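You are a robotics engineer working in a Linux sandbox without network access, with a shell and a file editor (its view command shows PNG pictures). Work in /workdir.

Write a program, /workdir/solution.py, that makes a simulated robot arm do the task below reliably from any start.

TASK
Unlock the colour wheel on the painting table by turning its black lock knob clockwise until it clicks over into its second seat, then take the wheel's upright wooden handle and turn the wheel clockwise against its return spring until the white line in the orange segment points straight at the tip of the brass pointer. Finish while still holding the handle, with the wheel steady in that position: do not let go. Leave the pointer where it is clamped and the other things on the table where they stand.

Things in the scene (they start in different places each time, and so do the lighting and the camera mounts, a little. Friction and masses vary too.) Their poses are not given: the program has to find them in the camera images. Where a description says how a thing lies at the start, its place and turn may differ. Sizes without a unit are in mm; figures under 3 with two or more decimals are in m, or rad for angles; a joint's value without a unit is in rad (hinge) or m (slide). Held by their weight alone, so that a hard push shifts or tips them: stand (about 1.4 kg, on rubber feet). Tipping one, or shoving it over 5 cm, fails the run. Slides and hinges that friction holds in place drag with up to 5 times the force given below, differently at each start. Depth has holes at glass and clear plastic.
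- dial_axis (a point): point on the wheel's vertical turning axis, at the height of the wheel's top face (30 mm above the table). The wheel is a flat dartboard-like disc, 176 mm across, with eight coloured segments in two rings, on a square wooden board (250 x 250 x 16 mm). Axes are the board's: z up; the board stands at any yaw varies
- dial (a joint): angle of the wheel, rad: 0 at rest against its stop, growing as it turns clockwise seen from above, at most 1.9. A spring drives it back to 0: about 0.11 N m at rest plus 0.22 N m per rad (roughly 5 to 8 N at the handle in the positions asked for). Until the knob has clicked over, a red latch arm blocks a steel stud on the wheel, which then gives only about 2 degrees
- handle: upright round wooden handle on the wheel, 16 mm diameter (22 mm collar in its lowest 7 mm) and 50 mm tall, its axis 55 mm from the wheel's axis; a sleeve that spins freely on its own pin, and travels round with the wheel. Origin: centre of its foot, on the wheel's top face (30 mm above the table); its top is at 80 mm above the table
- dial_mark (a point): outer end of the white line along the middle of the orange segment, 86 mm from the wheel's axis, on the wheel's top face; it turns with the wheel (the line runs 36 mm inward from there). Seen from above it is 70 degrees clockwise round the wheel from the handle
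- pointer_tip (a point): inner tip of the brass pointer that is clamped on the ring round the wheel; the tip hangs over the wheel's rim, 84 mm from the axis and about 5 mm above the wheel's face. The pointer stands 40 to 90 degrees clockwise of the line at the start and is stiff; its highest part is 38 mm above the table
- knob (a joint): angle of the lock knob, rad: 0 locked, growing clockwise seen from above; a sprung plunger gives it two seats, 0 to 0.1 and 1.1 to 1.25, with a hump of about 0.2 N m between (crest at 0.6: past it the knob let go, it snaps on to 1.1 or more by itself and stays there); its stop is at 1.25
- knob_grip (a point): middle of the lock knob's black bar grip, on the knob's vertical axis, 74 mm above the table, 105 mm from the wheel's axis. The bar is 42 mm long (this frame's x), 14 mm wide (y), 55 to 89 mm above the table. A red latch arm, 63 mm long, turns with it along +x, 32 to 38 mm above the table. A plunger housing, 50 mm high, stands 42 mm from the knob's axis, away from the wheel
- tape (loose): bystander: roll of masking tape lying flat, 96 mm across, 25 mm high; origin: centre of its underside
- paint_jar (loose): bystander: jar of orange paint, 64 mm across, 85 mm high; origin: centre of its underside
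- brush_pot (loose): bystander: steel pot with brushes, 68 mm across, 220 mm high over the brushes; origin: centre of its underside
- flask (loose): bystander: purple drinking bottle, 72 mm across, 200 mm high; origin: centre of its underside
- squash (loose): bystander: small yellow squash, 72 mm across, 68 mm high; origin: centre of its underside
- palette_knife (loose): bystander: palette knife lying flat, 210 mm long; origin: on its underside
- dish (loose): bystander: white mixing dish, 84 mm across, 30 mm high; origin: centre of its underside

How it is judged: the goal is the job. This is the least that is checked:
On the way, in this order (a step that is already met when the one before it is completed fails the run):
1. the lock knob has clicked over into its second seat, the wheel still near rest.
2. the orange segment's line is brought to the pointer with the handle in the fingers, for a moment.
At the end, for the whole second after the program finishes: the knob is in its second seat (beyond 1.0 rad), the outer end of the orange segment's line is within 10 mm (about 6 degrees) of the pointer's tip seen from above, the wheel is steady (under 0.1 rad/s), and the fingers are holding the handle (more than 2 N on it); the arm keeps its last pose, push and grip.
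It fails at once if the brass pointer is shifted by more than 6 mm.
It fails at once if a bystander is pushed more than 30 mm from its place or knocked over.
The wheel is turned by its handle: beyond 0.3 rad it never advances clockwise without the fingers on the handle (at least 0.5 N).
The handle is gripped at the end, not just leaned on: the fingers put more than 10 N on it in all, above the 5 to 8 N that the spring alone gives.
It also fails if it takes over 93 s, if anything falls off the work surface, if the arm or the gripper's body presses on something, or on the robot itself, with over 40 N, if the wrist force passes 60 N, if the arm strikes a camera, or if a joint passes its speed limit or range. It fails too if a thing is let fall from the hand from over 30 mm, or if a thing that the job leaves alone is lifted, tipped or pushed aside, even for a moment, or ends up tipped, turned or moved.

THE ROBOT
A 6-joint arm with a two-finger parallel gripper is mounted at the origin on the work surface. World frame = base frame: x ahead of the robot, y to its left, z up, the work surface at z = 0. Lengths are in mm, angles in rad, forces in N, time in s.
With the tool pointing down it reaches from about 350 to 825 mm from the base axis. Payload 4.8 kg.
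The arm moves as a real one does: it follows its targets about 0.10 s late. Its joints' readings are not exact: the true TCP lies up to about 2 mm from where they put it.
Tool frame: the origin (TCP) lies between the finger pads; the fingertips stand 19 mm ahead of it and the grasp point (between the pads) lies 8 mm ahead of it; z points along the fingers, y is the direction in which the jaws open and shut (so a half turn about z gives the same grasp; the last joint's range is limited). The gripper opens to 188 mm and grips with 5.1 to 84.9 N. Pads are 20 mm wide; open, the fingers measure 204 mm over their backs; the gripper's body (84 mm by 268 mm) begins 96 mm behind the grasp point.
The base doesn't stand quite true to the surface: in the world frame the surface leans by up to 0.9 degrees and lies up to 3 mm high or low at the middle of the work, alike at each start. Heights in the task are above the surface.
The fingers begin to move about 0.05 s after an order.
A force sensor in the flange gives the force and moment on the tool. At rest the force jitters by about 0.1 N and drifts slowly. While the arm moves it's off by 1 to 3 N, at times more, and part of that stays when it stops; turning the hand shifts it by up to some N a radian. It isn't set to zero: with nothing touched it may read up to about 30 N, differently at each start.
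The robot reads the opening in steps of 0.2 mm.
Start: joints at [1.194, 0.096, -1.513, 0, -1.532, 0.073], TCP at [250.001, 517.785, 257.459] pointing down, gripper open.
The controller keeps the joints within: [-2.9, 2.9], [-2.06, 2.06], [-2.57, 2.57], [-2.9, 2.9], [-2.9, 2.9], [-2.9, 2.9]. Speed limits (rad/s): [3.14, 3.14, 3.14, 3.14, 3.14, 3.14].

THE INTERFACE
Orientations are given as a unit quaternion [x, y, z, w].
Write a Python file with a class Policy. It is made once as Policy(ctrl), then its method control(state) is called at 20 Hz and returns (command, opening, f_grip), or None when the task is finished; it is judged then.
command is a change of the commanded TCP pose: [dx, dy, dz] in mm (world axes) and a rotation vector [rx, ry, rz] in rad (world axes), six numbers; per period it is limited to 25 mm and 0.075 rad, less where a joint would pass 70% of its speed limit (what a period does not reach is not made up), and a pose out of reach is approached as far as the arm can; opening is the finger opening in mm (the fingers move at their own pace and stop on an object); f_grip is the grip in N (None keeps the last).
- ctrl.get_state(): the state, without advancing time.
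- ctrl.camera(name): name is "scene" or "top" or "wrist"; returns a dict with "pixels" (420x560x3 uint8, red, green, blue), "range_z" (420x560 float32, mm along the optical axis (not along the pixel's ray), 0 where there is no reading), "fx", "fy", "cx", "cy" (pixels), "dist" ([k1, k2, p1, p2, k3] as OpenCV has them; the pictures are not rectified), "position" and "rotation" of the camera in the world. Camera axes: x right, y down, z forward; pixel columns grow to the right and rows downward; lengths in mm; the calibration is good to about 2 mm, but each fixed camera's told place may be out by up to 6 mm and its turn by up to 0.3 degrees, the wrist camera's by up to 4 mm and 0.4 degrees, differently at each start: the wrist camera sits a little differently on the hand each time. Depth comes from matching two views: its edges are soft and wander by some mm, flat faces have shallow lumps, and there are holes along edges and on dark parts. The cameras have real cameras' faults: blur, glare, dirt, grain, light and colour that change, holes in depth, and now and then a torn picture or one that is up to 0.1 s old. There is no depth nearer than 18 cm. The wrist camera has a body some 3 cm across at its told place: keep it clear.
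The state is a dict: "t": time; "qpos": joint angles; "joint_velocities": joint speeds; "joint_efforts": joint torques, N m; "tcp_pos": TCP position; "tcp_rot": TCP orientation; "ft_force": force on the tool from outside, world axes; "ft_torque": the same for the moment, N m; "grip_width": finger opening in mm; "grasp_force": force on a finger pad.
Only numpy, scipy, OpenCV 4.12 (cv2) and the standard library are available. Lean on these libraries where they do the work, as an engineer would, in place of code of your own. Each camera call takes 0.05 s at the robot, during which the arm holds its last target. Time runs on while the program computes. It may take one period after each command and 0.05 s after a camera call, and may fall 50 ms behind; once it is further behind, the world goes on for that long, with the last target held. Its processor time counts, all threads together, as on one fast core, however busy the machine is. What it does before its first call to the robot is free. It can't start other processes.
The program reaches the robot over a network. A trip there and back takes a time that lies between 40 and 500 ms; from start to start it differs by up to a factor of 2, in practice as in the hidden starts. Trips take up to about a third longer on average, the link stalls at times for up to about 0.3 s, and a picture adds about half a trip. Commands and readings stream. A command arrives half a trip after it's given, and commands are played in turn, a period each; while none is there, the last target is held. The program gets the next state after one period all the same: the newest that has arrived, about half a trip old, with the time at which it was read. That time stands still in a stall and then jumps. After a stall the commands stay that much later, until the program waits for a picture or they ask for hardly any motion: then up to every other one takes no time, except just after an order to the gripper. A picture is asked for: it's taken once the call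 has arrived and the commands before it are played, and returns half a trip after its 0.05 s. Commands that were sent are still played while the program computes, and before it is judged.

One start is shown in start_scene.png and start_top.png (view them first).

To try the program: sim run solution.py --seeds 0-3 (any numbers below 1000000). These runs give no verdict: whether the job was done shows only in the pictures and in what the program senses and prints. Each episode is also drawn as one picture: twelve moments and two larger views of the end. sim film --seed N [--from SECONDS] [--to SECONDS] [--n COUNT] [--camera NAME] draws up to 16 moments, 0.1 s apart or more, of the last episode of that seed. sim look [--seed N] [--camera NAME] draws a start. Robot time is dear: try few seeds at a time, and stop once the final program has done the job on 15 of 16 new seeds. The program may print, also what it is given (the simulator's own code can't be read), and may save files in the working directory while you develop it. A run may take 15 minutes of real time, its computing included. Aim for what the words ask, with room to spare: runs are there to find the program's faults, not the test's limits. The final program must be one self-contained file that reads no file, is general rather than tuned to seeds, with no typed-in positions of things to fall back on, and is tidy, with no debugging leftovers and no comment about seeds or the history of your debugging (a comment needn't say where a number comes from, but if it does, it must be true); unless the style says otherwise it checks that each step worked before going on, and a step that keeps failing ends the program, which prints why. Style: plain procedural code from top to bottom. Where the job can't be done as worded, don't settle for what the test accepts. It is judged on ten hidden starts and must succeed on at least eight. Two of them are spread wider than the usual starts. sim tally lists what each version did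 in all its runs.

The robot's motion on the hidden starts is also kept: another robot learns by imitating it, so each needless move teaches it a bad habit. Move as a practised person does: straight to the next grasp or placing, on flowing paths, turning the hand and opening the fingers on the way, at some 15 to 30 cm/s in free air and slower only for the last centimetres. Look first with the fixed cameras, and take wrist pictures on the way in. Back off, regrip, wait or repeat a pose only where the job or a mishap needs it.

View /workdir/start_scene.png

View /workdir/start_top.png

```bash
cd /workdir; ls -la; sim --help; sim run --help; sim look --help; sim film --help; python3 -c "import cv2, scipy, numpy; print(cv2.__version__, scipy.__version__, numpy.__version__)"; nproc
```

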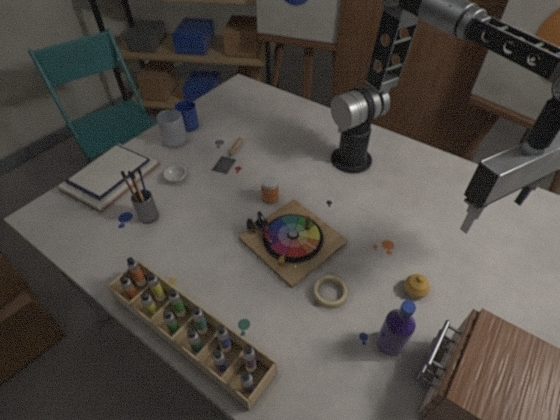

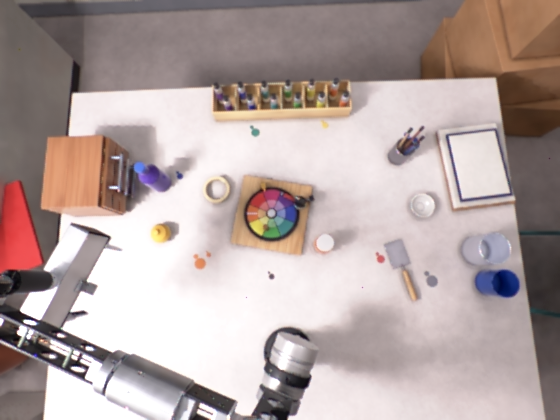

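```text
total 648
drwxr-xr-x  3 agent agent   4096 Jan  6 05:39 .
drwxr-xr-x 23 root  root    4096 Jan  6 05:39 ..
drwxr-xr-x  2 agent agent   4096 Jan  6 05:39 pics
-rw-r--r--  1 agent agent 404864 Jan  1  1970 start_scene.png
-rw-r--r--  1 agent agent 244231 Jan  1  1970 start_top.png
usage: sim [-h] {run,look,film,tally} ...

positional arguments:
  {run,look,film,tally}

options:
  -h, --help            show this help message and exit
usage: sim run [-h] [--seeds SEEDS] [--film] program

positional arguments:
  program

options:
  -h, --help     show this help message and exit
  --seeds SEEDS
  --film
usage: sim look [-h] [--seed SEED] [--camera CAMERA]

options:
  -h, --help       show this help message and exit
  --seed SEED
  --camera CAMERA
usage: sim film [-h] [--seed SEED] [--from START] [--to STOP] [--n N]
                [--camera CAMERA]

options:
  -h, --help       show this help message and exit
  --seed SEED
  --from START
  --to STOP
  --n N
  --camera CAMERA
4.12.0 1.16.1 2.3.5
4
```

```bash
cd /workdir; ls pics; for s in 0 1; do sim look --seed $s --camera top; done; sim look --seed 0 --camera wrist; sim tally; ls pics; python3 -c "
import cv2
a=cv2.imread('start_top.png');print(a.shape)
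b=cv2.imread('start_scene.png')
a=cv2.resize(a[160:270,215:345],None,fx=6,fy=6,interpolation=cv2.INTER_CUBIC)
b=cv2.resize(b[185:295,230:360],None,fx=6,fy=6,interpolation=cv2.INTER_CUBIC)
import numpy as np
cv2.imwrite('/tmp/z.png',np.hstack([a,b]))"
```

View /tmp/z.png

```text
picture: /workdir/pics/look_1.png
picture: /workdir/pics/look_2.png
picture: /workdir/pics/look_3.png
no runs yet
look_1.png
look_2.png
look_3.png
(420, 560, 3)
```

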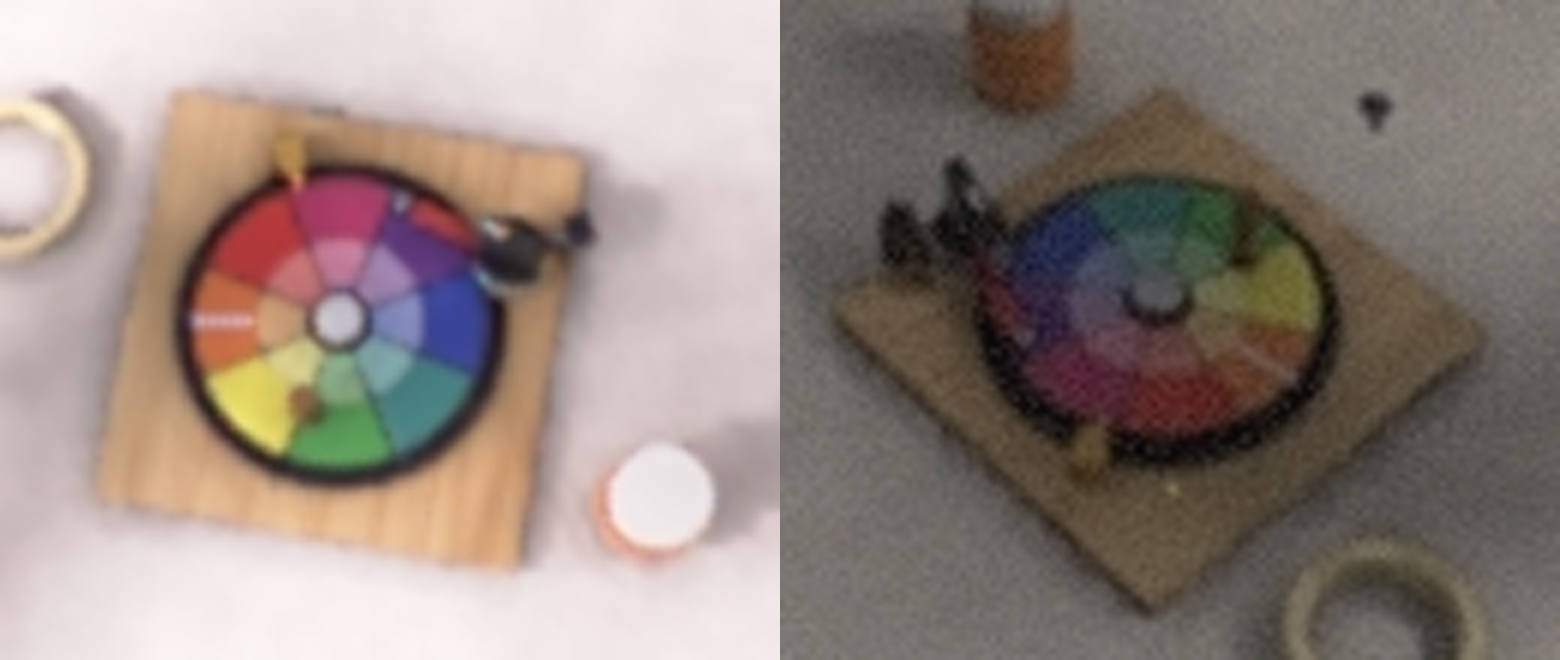

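View /workdir/pics/look_1.png

View /workdir/pics/look_2.png

View /workdir/pics/look_3.png

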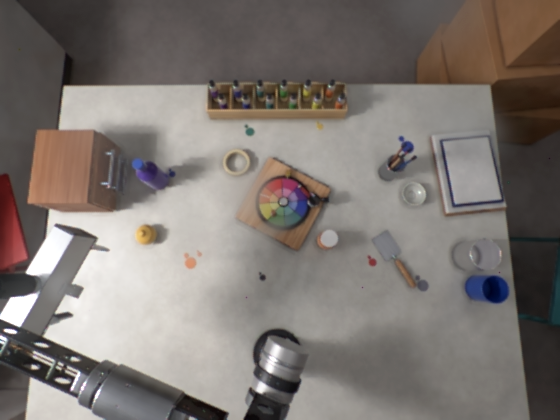

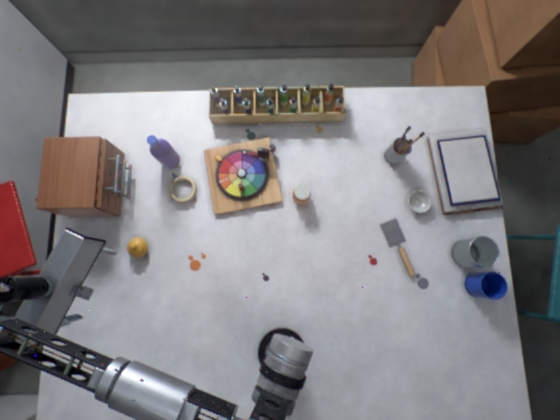

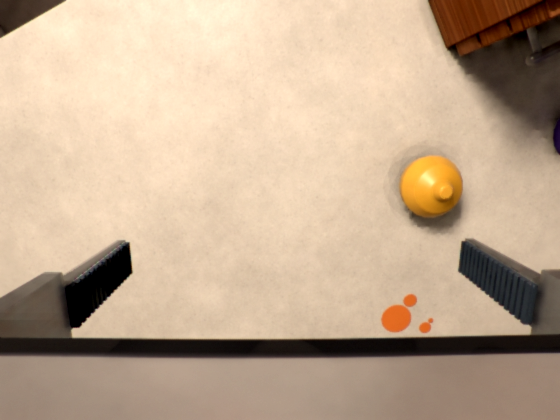

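```bash
cd /workdir; mkdir -p data dev; cat > dev/grab.py <<'E'
import pickle, time, os, numpy as np
class Policy:
    def __init__(s, ctrl): s.c=ctrl
    def control(s, st):
        d={'state':st}
        for n in ('top','scene','wrist'):
            d[n]=s.c.camera(n); print(n, s.c.get_state()['t'])
        k=len(os.listdir('/workdir/data'))
        pickle.dump(d,open(f'/workdir/data/start_{k}_{os.getpid()}.pkl','wb'))
        print(st)
        for n in ('top','scene','wrist'):
            print(n,{k:v for k,v in d[n].items() if k not in('pixels','range_z')})
        return None
E
time sim run dev/grab.py --seeds 0-5; ls data pics
```

```text
seed 0: ran (3.02 s)
  peaks (forces smoothed over 0.04 s; joint_speed as a share of its limit): {'wrist_N': 0.09, 'joint_speed': 0.0}
  printed:
    top 0.375
    scene 0.9833
    wrist 1.5333
    {'t': 0.0, 'qpos': array([ 1.19749541,  0.09644479, -1.51318615,  0.00454648, -1.53526193,
            0.07338417]), 'joint_velocities': array([ 0.00355441, -0.00146455, -0.00312893,  0.00072339, -0.002142  ,
           -0.00025968]), 'joint_efforts': array([-1.78443016e-01, -3.40905464e+01,  2.58519696e+01, -1.26054969e+00,
            1.88004854e-02,  2.34885477e-02]), 'tcp_pos': array([246.25005941, 518.22515484, 257.15343674]), 'tcp_rot': array([ 0.8462031 ,  0.5328531 , -0.00267632, -0.00084888]), 'ft_force': array([  7.52144213,  14.0184496 , -23.45297712]), 'ft_torque': array([ 0.32484372, -0.42988477, -0.15196142]), 'grasp_force': 0.0, 'grip_width': 188.078}
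    top {'fx': 343.7175, 'fy': 343.1925, 'cx': 281.565, 'cy': 212.78125, 'dist': array([-0.05363,  0.0599 ,  0.00045,  0.00134, -0.0205 ]), 'position': array([ 287.12872333,   -3.10201238, 1198.55252791]), 'rotation': array([-0.70260361,  0.70716225, -0.05949928,  0.05224518])}
    scene {'fx': 376.075, 'fy': 375.90000000000003, 'cx': 280.375, 'cy': 209.85, 'dist': array([-0.028 ,  0.0185,  0.    ,  0.    ,  0.    ]), 'position': array([1080.74241302,  480.75519303,  953.0536677 ]), 'rotation': array([ 0.4092876 ,  0.84028546, -0.31752008, -0.15995313])}
    wrist {'fx': 374.71000000000004, 'fy': 375.20000000000005, 'cx': 279.5, 'cy': 209.5, 'dist': array([-0.09101,  0.055  ,  0.     ,  0.     ,  0.     ]), 'position': array([269.60943508, 586.08743245, 441.02768776]), 'rotation': array([ 0.96907183, -0.21973555, -0.0270317 ,  0.10902002])}
seed 1: ran (2.6 s)
  peaks (forces smoothed over 0.04 s; joint_speed as a share of its limit): {'wrist_N': 0.09, 'joint_speed': 0.0}
  printed:
    top 0.2833
    scene 0.7417
    wrist 1.1917
    {'t': 0.0, 'qpos': array([ 1.19753018,  0.09647666, -1.51323465,  0.00451186, -1.5352521 ,
            0.07347616]), 'joint_velocities': array([ 0.00129858,  0.00012565, -0.0026478 ,  0.00194528,  0.00413528,
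            0.00258666]), 'joint_efforts': array([ -0.16573135, -34.16741371,  25.880982  ,  -1.25184437,
             0.08357629,   0.05462864]), 'tcp_pos': array([246.23819183, 518.21619131, 257.11099542]), 'tcp_rot': array([ 8.46218041e-01,  5.32829339e-01, -2.69449263e-03, -8.13844303e-04]), 'ft_force': array([  1.96663654, -13.67631552,  -6.05608859]), 'ft_torque': array([-0.13731662,  0.06310228, -0.17511122]), 'grasp_force': 0.0, 'grip_width': 188.078}
    top {'fx': 343.7175, 'fy': 343.1925, 'cx': 281.565, 'cy': 212.78125, 'dist': array([-0.05363,  0.0599 ,  0.00045,  0.00134, -0.0205 ]), 'position': array([ 268.99308516,    7.32311169, 1220.4003895 ]), 'rotation': array([-0.69766591,  0.71161549, -0.06087046,  0.05621796])}
    scene {'fx': 376.075, 'fy': 375.90000000000003, 'cx': 280.375, 'cy': 209.85, 'dist': array([-0.028 ,  0.0185,  0.    ,  0.    ,  0.    ]), 'position': array([1083.50696513,  456.79607187,  916.38939869]), 'rotation': array([ 0.42292274,  0.83203772, -0.31855865, -0.16543875])}
    wrist {'fx': 374.71000000000004, 'fy': 375.20000000000005, 'cx': 279.5, 'cy': 209.5, 'dist': array([-0.09101,  0.055  ,  0.     ,  0.     ,  0.     ]), 'position': array([269.61785885, 586.08312605, 441.03205852]), 'rotation': array([ 0.96907094, -0.21973967, -0.02702811,  0.10902051])}
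seed 2: ran (3.1 s)
  peaks (forces smoothed over 0.04 s; joint_speed as a share of its limit): {'wrist_N': 0.09, 'joint_speed': 0.0}
  printed:
    top 0.4083
    scene 0.9917
    wrist 1.625
    {'t': 0.0, 'qpos': array([ 1.197577  ,  0.09647785, -1.51321228,  0.00454323, -1.53528994,
            0.07350406]), 'joint_velocities': array([ 0.00089178, -0.00191105,  0.00221227,  0.00325803,  0.00255464,
           -0.00265833]), 'joint_efforts': array([-1.78232434e-01, -3.42190848e+01,  2.58496788e+01, -1.26171827e+00,
            2.41194480e-02, -4.21839370e-02]), 'tcp_pos': array([246.20188045, 518.22707649, 257.12072735]), 'tcp_rot': array([ 8.46213237e-01,  5.32836876e-01, -2.71053396e-03, -8.21416508e-04]), 'ft_force': array([ -0.56627254,  -4.95491058, -20.20977417]), 'ft_torque': array([ 0.20207825,  0.26119021, -0.06858563]), 'grasp_force': 0.0, 'grip_width': 188.078}
    top {'fx': 343.7175, 'fy': 343.1925, 'cx': 281.565, 'cy': 212.78125, 'dist': array([-0.05363,  0.0599 ,  0.00045,  0.00134, -0.0205 ]), 'position': array([ 280.34016973,   23.85067189, 1227.01512568]), 'rotation': array([ 0.71005028, -0.69933216,  0.06896271, -0.04480251])}
    scene {'fx': 376.075, 'fy': 375.90000000000003, 'cx': 280.375, 'cy': 209.85, 'dist': array([-0.028 ,  0.0185,  0.    ,  0.    ,  0.    ]), 'position': array([1099.27007022,  488.17889892,  937.62129045]), 'rotation': array([ 0.41529077,  0.83437913, -0.3278925 , -0.15437467])}
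    wrist {'fx': 374.71000000000004, 'fy': 375.20000000000005, 'cx': 279.5, 'cy': 209.5, 'dist': array([-0.09101,  0.055  ,  0.     ,  0.     ,  0.     ]), 'position': array([269.61423973, 586.08157982, 441.03453722]), 'rotation': array([ 0.96907145, -0.21973733, -0.02703017,  0.1090202 ])}
seed 3: ran (2.48 s)
  peaks (forces smoothed over 0.04 s; joint_speed as a share of its limit): {'wrist_N': 0.09, 'joint_speed': 0.0}
  printed:
    top 0.2667
    scene 0.65
    wrist 1.0667
    {'t': 0.0, 'qpos': array([ 1.19754327,  0.09647159, -1.51324702,  0.00453928, -1.53520529,
            0.07345783]), 'joint_velocities': array([ 3.54561236e-04,  1.18049154e-03,  4.94838474e-04,  3.90738896e-03,
           -6.64141828e-05, -1.89227446e-03]), 'joint_efforts': array([-2.27294279e-01, -3.43058974e+01,  2.58364728e+01, -1.19595393e+00,
            5.17809531e-02, -8.36519611e-03]), 'tcp_pos': array([246.22673186, 518.23378594, 257.1058228 ]), 'tcp_rot': array([ 8.46209981e-01,  5.32842144e-01, -2.68672517e-03, -8.36601603e-04]), 'ft_force': array([6.71167919, 0.19262423, 1.05573544]), 'ft_torque': array([ 0.0033077 , -0.09022506, -0.038281  ]), 'grasp_force': 0.0, 'grip_width': 188.078}
    top {'fx': 343.7175, 'fy': 343.1925, 'cx': 281.565, 'cy': 212.78125, 'dist': array([-0.05363,  0.0599 ,  0.00045,  0.00134, -0.0205 ]), 'position': array([ 294.4055213 ,    7.8414157 , 1225.66176229]), 'rotation': array([ 0.71371346, -0.69733951,  0.04623716, -0.04682762])}
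    scene {'fx': 376.075, 'fy': 375.90000000000003, 'cx': 280.375, 'cy': 209.85, 'dist': array([-0.028 ,  0.0185,  0.    ,  0.    ,  0.    ]), 'position': array([1099.11947413,  471.36893425,  939.95153587]), 'rotation': array([ 0.41602217,  0.83564396, -0.32228908, -0.15733556])}
    wrist {'fx': 374.71000000000004, 'fy': 375.20000000000005, 'cx': 279.5, 'cy': 209.5, 'dist': array([-0.09101,  0.055  ,  0.     ,  0.     ,  0.     ]), 'position': array([269.61033889, 586.08484343, 441.03042778]), 'rotation': array([ 0.96907175, -0.21973612, -0.02703095,  0.10901978])}
seed 4: ran (3.02 s)
  peaks (forces smoothed over 0.04 s; joint_speed as a share of its limit): {'wrist_N': 0.09, 'joint_speed': 0.0}
  printed:
    top 0.4417
    scene 0.9833
    wrist 1.5333
    {'t': 0.0, 'qpos': array([ 1.19753838,  0.09647812, -1.5132221 ,  0.00456717, -1.53524485,
            0.07345546]), 'joint_velocities': array([ 0.00156664,  0.00032307, -0.00079002,  0.00062494, -0.00092761,
            0.00051629]), 'joint_efforts': array([-1.88455310e-01, -3.42645665e+01,  2.58362102e+01, -1.23847234e+00,
           -2.83039322e-02, -3.20363821e-02]), 'tcp_pos': array([246.2185022 , 518.231891  , 257.11404112]), 'tcp_rot': array([ 8.46210850e-01,  5.32840671e-01, -2.70351240e-03, -8.41544050e-04]), 'ft_force': array([-16.95291367,  -1.61768417,  -5.01316883]), 'ft_torque': array([ 0.0085099 ,  0.52348079, -0.18530957]), 'grasp_force': 0.0, 'grip_width': 188.078}
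    top {'fx': 343.7175, 'fy': 343.1925, 'cx': 281.565, 'cy': 212.78125, 'dist': array([-0.05363,  0.0599 ,  0.00045,  0.00134, -0.0205 ]), 'position': array([ 271.55434694,   -4.99554484, 1221.53699085]), 'rotation': array([ 0.70887098, -0.7002235 ,  0.05664264, -0.06309199])}
    scene {'fx': 376.075, 'fy': 375.90000000000003, 'cx': 280.375, 'cy': 209.85, 'dist': array([-0.028 ,  0.0185,  0.    ,  0.    ,  0.    ]), 'position': array([1095.78826919,  496.36007436,  939.872457  ]), 'rotation': array([ 0.42261122,  0.82811393, -0.32922836, -0.16503263])}
    wrist {'fx': 374.71000000000004, 'fy': 375.20000000000005, 'cx': 279.5, 'cy': 209.5, 'dist': array([-0.09101,  0.055  ,  0.     ,  0.     ,  0.     ]), 'position': array([269.61394852, 586.08624984, 441.0318485 ]), 'rotation': array([ 0.96907183, -0.21973555, -0.0270317 ,  0.10902002])}
seed 5: ran (2.78 s)
  peaks (forces smoothed over 0.04 s; joint_speed as a share of its limit): {'wrist_N': 0.09, 'joint_speed': 0.0}
  printed:
    top 0.475
    scene 0.9167
    wrist 1.3417
    {'t': 0.0, 'qpos': array([ 1.19754589,  0.09644125, -1.51323114,  0.00448624, -1.53523824,
            0.07341176]), 'joint_velocities': array([ 0.00280958,  0.00299337, -0.00145253, -0.0008305 ,  0.0015834 ,
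           -0.00031097]), 'joint_efforts': array([-1.82657082e-01, -3.43720022e+01,  2.57774970e+01, -1.21145451e+00,
           -4.40368728e-02,  2.73316811e-02]), 'tcp_pos': array([246.24050004, 518.22212848, 257.13442929]), 'tcp_rot': array([ 8.46196494e-01,  5.32863694e-01, -2.66563946e-03, -8.19274611e-04]), 'ft_force': array([  3.02577379, -16.42224059,  -3.27689657]), 'ft_torque': array([-0.99337678, -0.32102333,  0.68319837]), 'grasp_force': 0.0, 'grip_width': 188.078}
    top {'fx': 343.7175, 'fy': 343.1925, 'cx': 281.565, 'cy': 212.78125, 'dist': array([-0.05363,  0.0599 ,  0.00045,  0.00134, -0.0205 ]), 'position': array([ 280.63941068,   18.48612304, 1209.92988102]), 'rotation': array([-0.70006106,  0.70984914, -0.0631981 ,  0.04510772])}
    scene {'fx': 376.075, 'fy': 375.90000000000003, 'cx': 280.375, 'cy': 209.85, 'dist': array([-0.028 ,  0.0185,  0.    ,  0.    ,  0.    ]), 'position': array([1087.03227723,  467.73289458,  940.46190197]), 'rotation': array([ 0.39839977,  0.84414971, -0.32067188, -0.16080556])}
    wrist {'fx': 374.71000000000004, 'fy': 375.20000000000005, 'cx': 279.5, 'cy': 209.5, 'dist': array([-0.09101,  0.055  ,  0.     ,  0.     ,  0.     ]), 'position': array([269.61150607, 586.08276634, 441.03224634]), 'rotation': array([ 0.96907161, -0.21973662, -0.02703037,  0.10902012])}
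6 run
data:
start_0_1069.pkl
start_1_1067.pkl
start_2_1070.pkl
start_3_1068.pkl
start_4_1673.pkl
start_5_1712.pkl

pics:
look_1.png
look_2.png
look_3.png

real	0m8.605s
user	0m0.020s
sys	0m0.004s
```

```bash
cd /workdir; cat > dev/u.py <<'E'
import numpy as np, cv2, pickle, glob
from scipy.spatial.transform import Rotation as R
def KD(c): return np.array([[c['fx'],0,c['cx']],[0,c['fy'],c['cy']],[0,0,1.]]), np.array(c['dist'],float)
def proj(c,P):
    K,D=KD(c); Q=(P.reshape(-1,3)-c['position'])@R.from_quat(c['rotation']).as_matrix()
    x=Q[:,0]/Q[:,2];y=Q[:,1]/Q[:,2];r=x*x+y*y
    f=1+D[0]*r+D[1]*r*r+D[4]*r**3
    u=x*f+2*D[2]*x*y+D[3]*(r+2*x*x); v=y*f+D[2]*(r+2*y*y)+2*D[3]*x*y
    return np.stack([u*K[0,0]+K[0,2],v*K[1,1]+K[1,2]],-1).reshape(P.shape[:-1]+(2,))
def cloud(c):
    K,D=KD(c); u,v=np.meshgrid(np.arange(560.),np.arange(420.))
    n=cv2.undistortPoints(np.stack([u,v],-1).reshape(-1,1,2),K,D).reshape(420,560,2)
    z=c['range_z']; P=np.concatenate([n*z[...,None],z[...,None]],-1)
    return P@R.from_quat(c['rotation']).as_matrix().T+c['position']
def ortho(c,cx,cy,z,half,res,img=None,interp=cv2.INTER_CUBIC):
    g=np.arange(-half,half,res); X,Y=np.meshgrid(cx-g,cy-g,indexing='ij')
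    uv=proj(c,np.stack([X,Y,np.full_like(X,z)],-1)).astype(np.float32)
    return cv2.remap(c['pixels'] if img is None else img,uv[...,0],uv[...,1],interp)
def hcol(h,lo=-10,hi=110):
    return cv2.applyColorMap(np.clip((h-lo)/(hi-lo)*255,0,255).astype(np.uint8),cv2.COLORMAP_TURBO)
E
cat > dev/v1.py <<'E'
from u import *
rows=[]
for f in sorted(glob.glob('../data/start*')):
    d=pickle.load(open(f,'rb'));c=d['top']
    P=cloud(c);h=P[...,2].astype(np.float32);h[c['range_z']==0]=-100
    rows.append(np.vstack([ortho(c,570,0,30,300,2)[...,::-1],hcol(ortho(c,570,0,30,300,2,h,cv2.INTER_NEAREST)),ortho(d['scene'],570,0,30,300,2)[...,::-1]]))
cv2.imwrite('/tmp/z.png',np.hstack(rows))
E
cd dev; python3 v1.py
```

View /tmp/z.png

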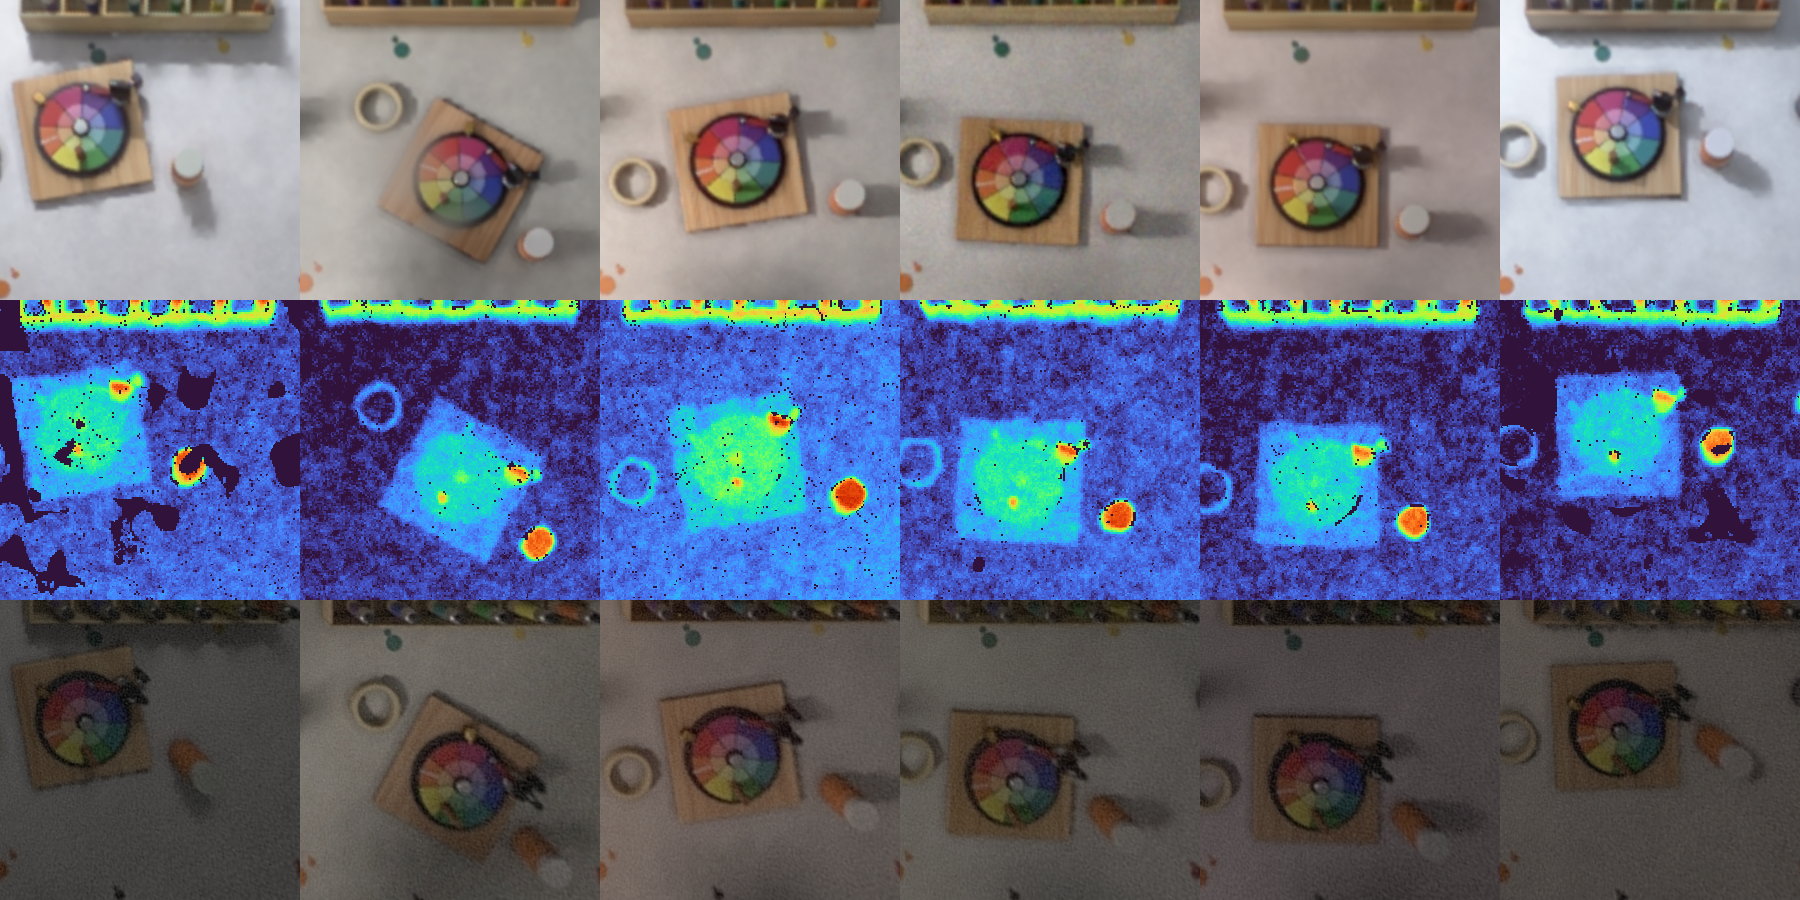

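```bash
cd /workdir/dev; cat >> u.py <<'E'
def chroma(img):
    f=img.astype(np.float32)+8
    s=f.sum(-1)
    r,g,b=f[...,0]/s,f[...,1]/s,f[...,2]/s
    return (r-(g+b)/2)+1j*(g-b)*0.866
from scipy.signal import fftconvolve
def coarse(c):
    res=4.
    xs=np.arange(250,950,res); ys=np.arange(-550,550,res)
    X,Y=np.meshgrid(xs,ys,indexing='ij')
    uv=proj(c,np.stack([X,Y,np.full_like(X,30)],-1)).astype(np.float32)
    im=cv2.remap(c['pixels'],uv[...,0],uv[...,1],cv2.INTER_LINEAR)
    ch=chroma(im); ch=ch-(np.median(ch.real)+1j*np.median(ch.imag)); ch=ch/(np.abs(ch)+0.05)
    g=np.arange(-22,23)*res; kx,ky=np.meshgrid(g,g,indexing='ij'); r=np.hypot(kx,ky)
    k=np.exp(-1j*np.arctan2(ky,kx))*((r>20)&(r<86)); k/=np.abs(k).sum()
    s=fftconvolve(ch,k[::-1,::-1],'same')
    i,j=np.unravel_index(np.abs(s).argmax(),s.shape)
    m=np.abs(s).copy(); best=m[i,j]; m[max(i-25,0):i+25,max(j-25,0):j+25]=0
    return xs[i],ys[j],-np.angle(s[i,j]),best,m.max()
E
python3 -c "
from u import *
for f in sorted(glob.glob('../data/start*')):
    d=pickle.load(open(f,'rb'))
    for n in ('top','scene'):
        r=coarse(d[n]); print(n,r[0],r[1],np.degrees(r[2]).round(1),r[3:])
ims=[pickle.load(open(f,'rb'))['wrist']['pixels'][...,::-1] for f in sorted(glob.glob('../data/start*'))]
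cv2.imwrite('/tmp/z.png',np.vstack([np.hstack(ims[:3]),np.hstack(ims[3:])]))
"
```

View /tmp/z.png

```text
top 614.0 138.0 70.1 (np.float64(0.6584609505800931), np.float64(0.24041070116090718))
scene 626.0 130.0 72.4 (np.float64(0.641222236043912), np.float64(0.2388105721643993))
top 510.0 -22.0 31.8 (np.float64(0.6435919612982721), np.float64(0.24065401636692949))
scene 502.0 -22.0 34.4 (np.float64(0.6338773849965689), np.float64(0.26179637949038753))
top 550.0 26.0 69.5 (np.float64(0.694659972910314), np.float64(0.25915423557799727))
scene 554.0 34.0 71.5 (np.float64(0.6258373788885477), np.float64(0.3146987851444209))
top 506.0 62.0 58.1 (np.float64(0.7244782960329688), np.float64(0.23960437842224197))
scene 506.0 74.0 60.9 (np.float64(0.6070478617995801), np.float64(0.24596044157705205))
top 502.0 66.0 59.0 (np.float64(0.694710412961149), np.float64(0.2547576482980415))
scene 498.0 62.0 61.9 (np.float64(0.6468555321180784), np.float64(0.2339334747617667))
top 602.0 66.0 61.9 (np.float64(0.6924259086030673), np.float64(0.2445530681828379))
scene 606.0 62.0 65.6 (np.float64(0.6591104596114956), np.float64(0.22286402860160204))
```

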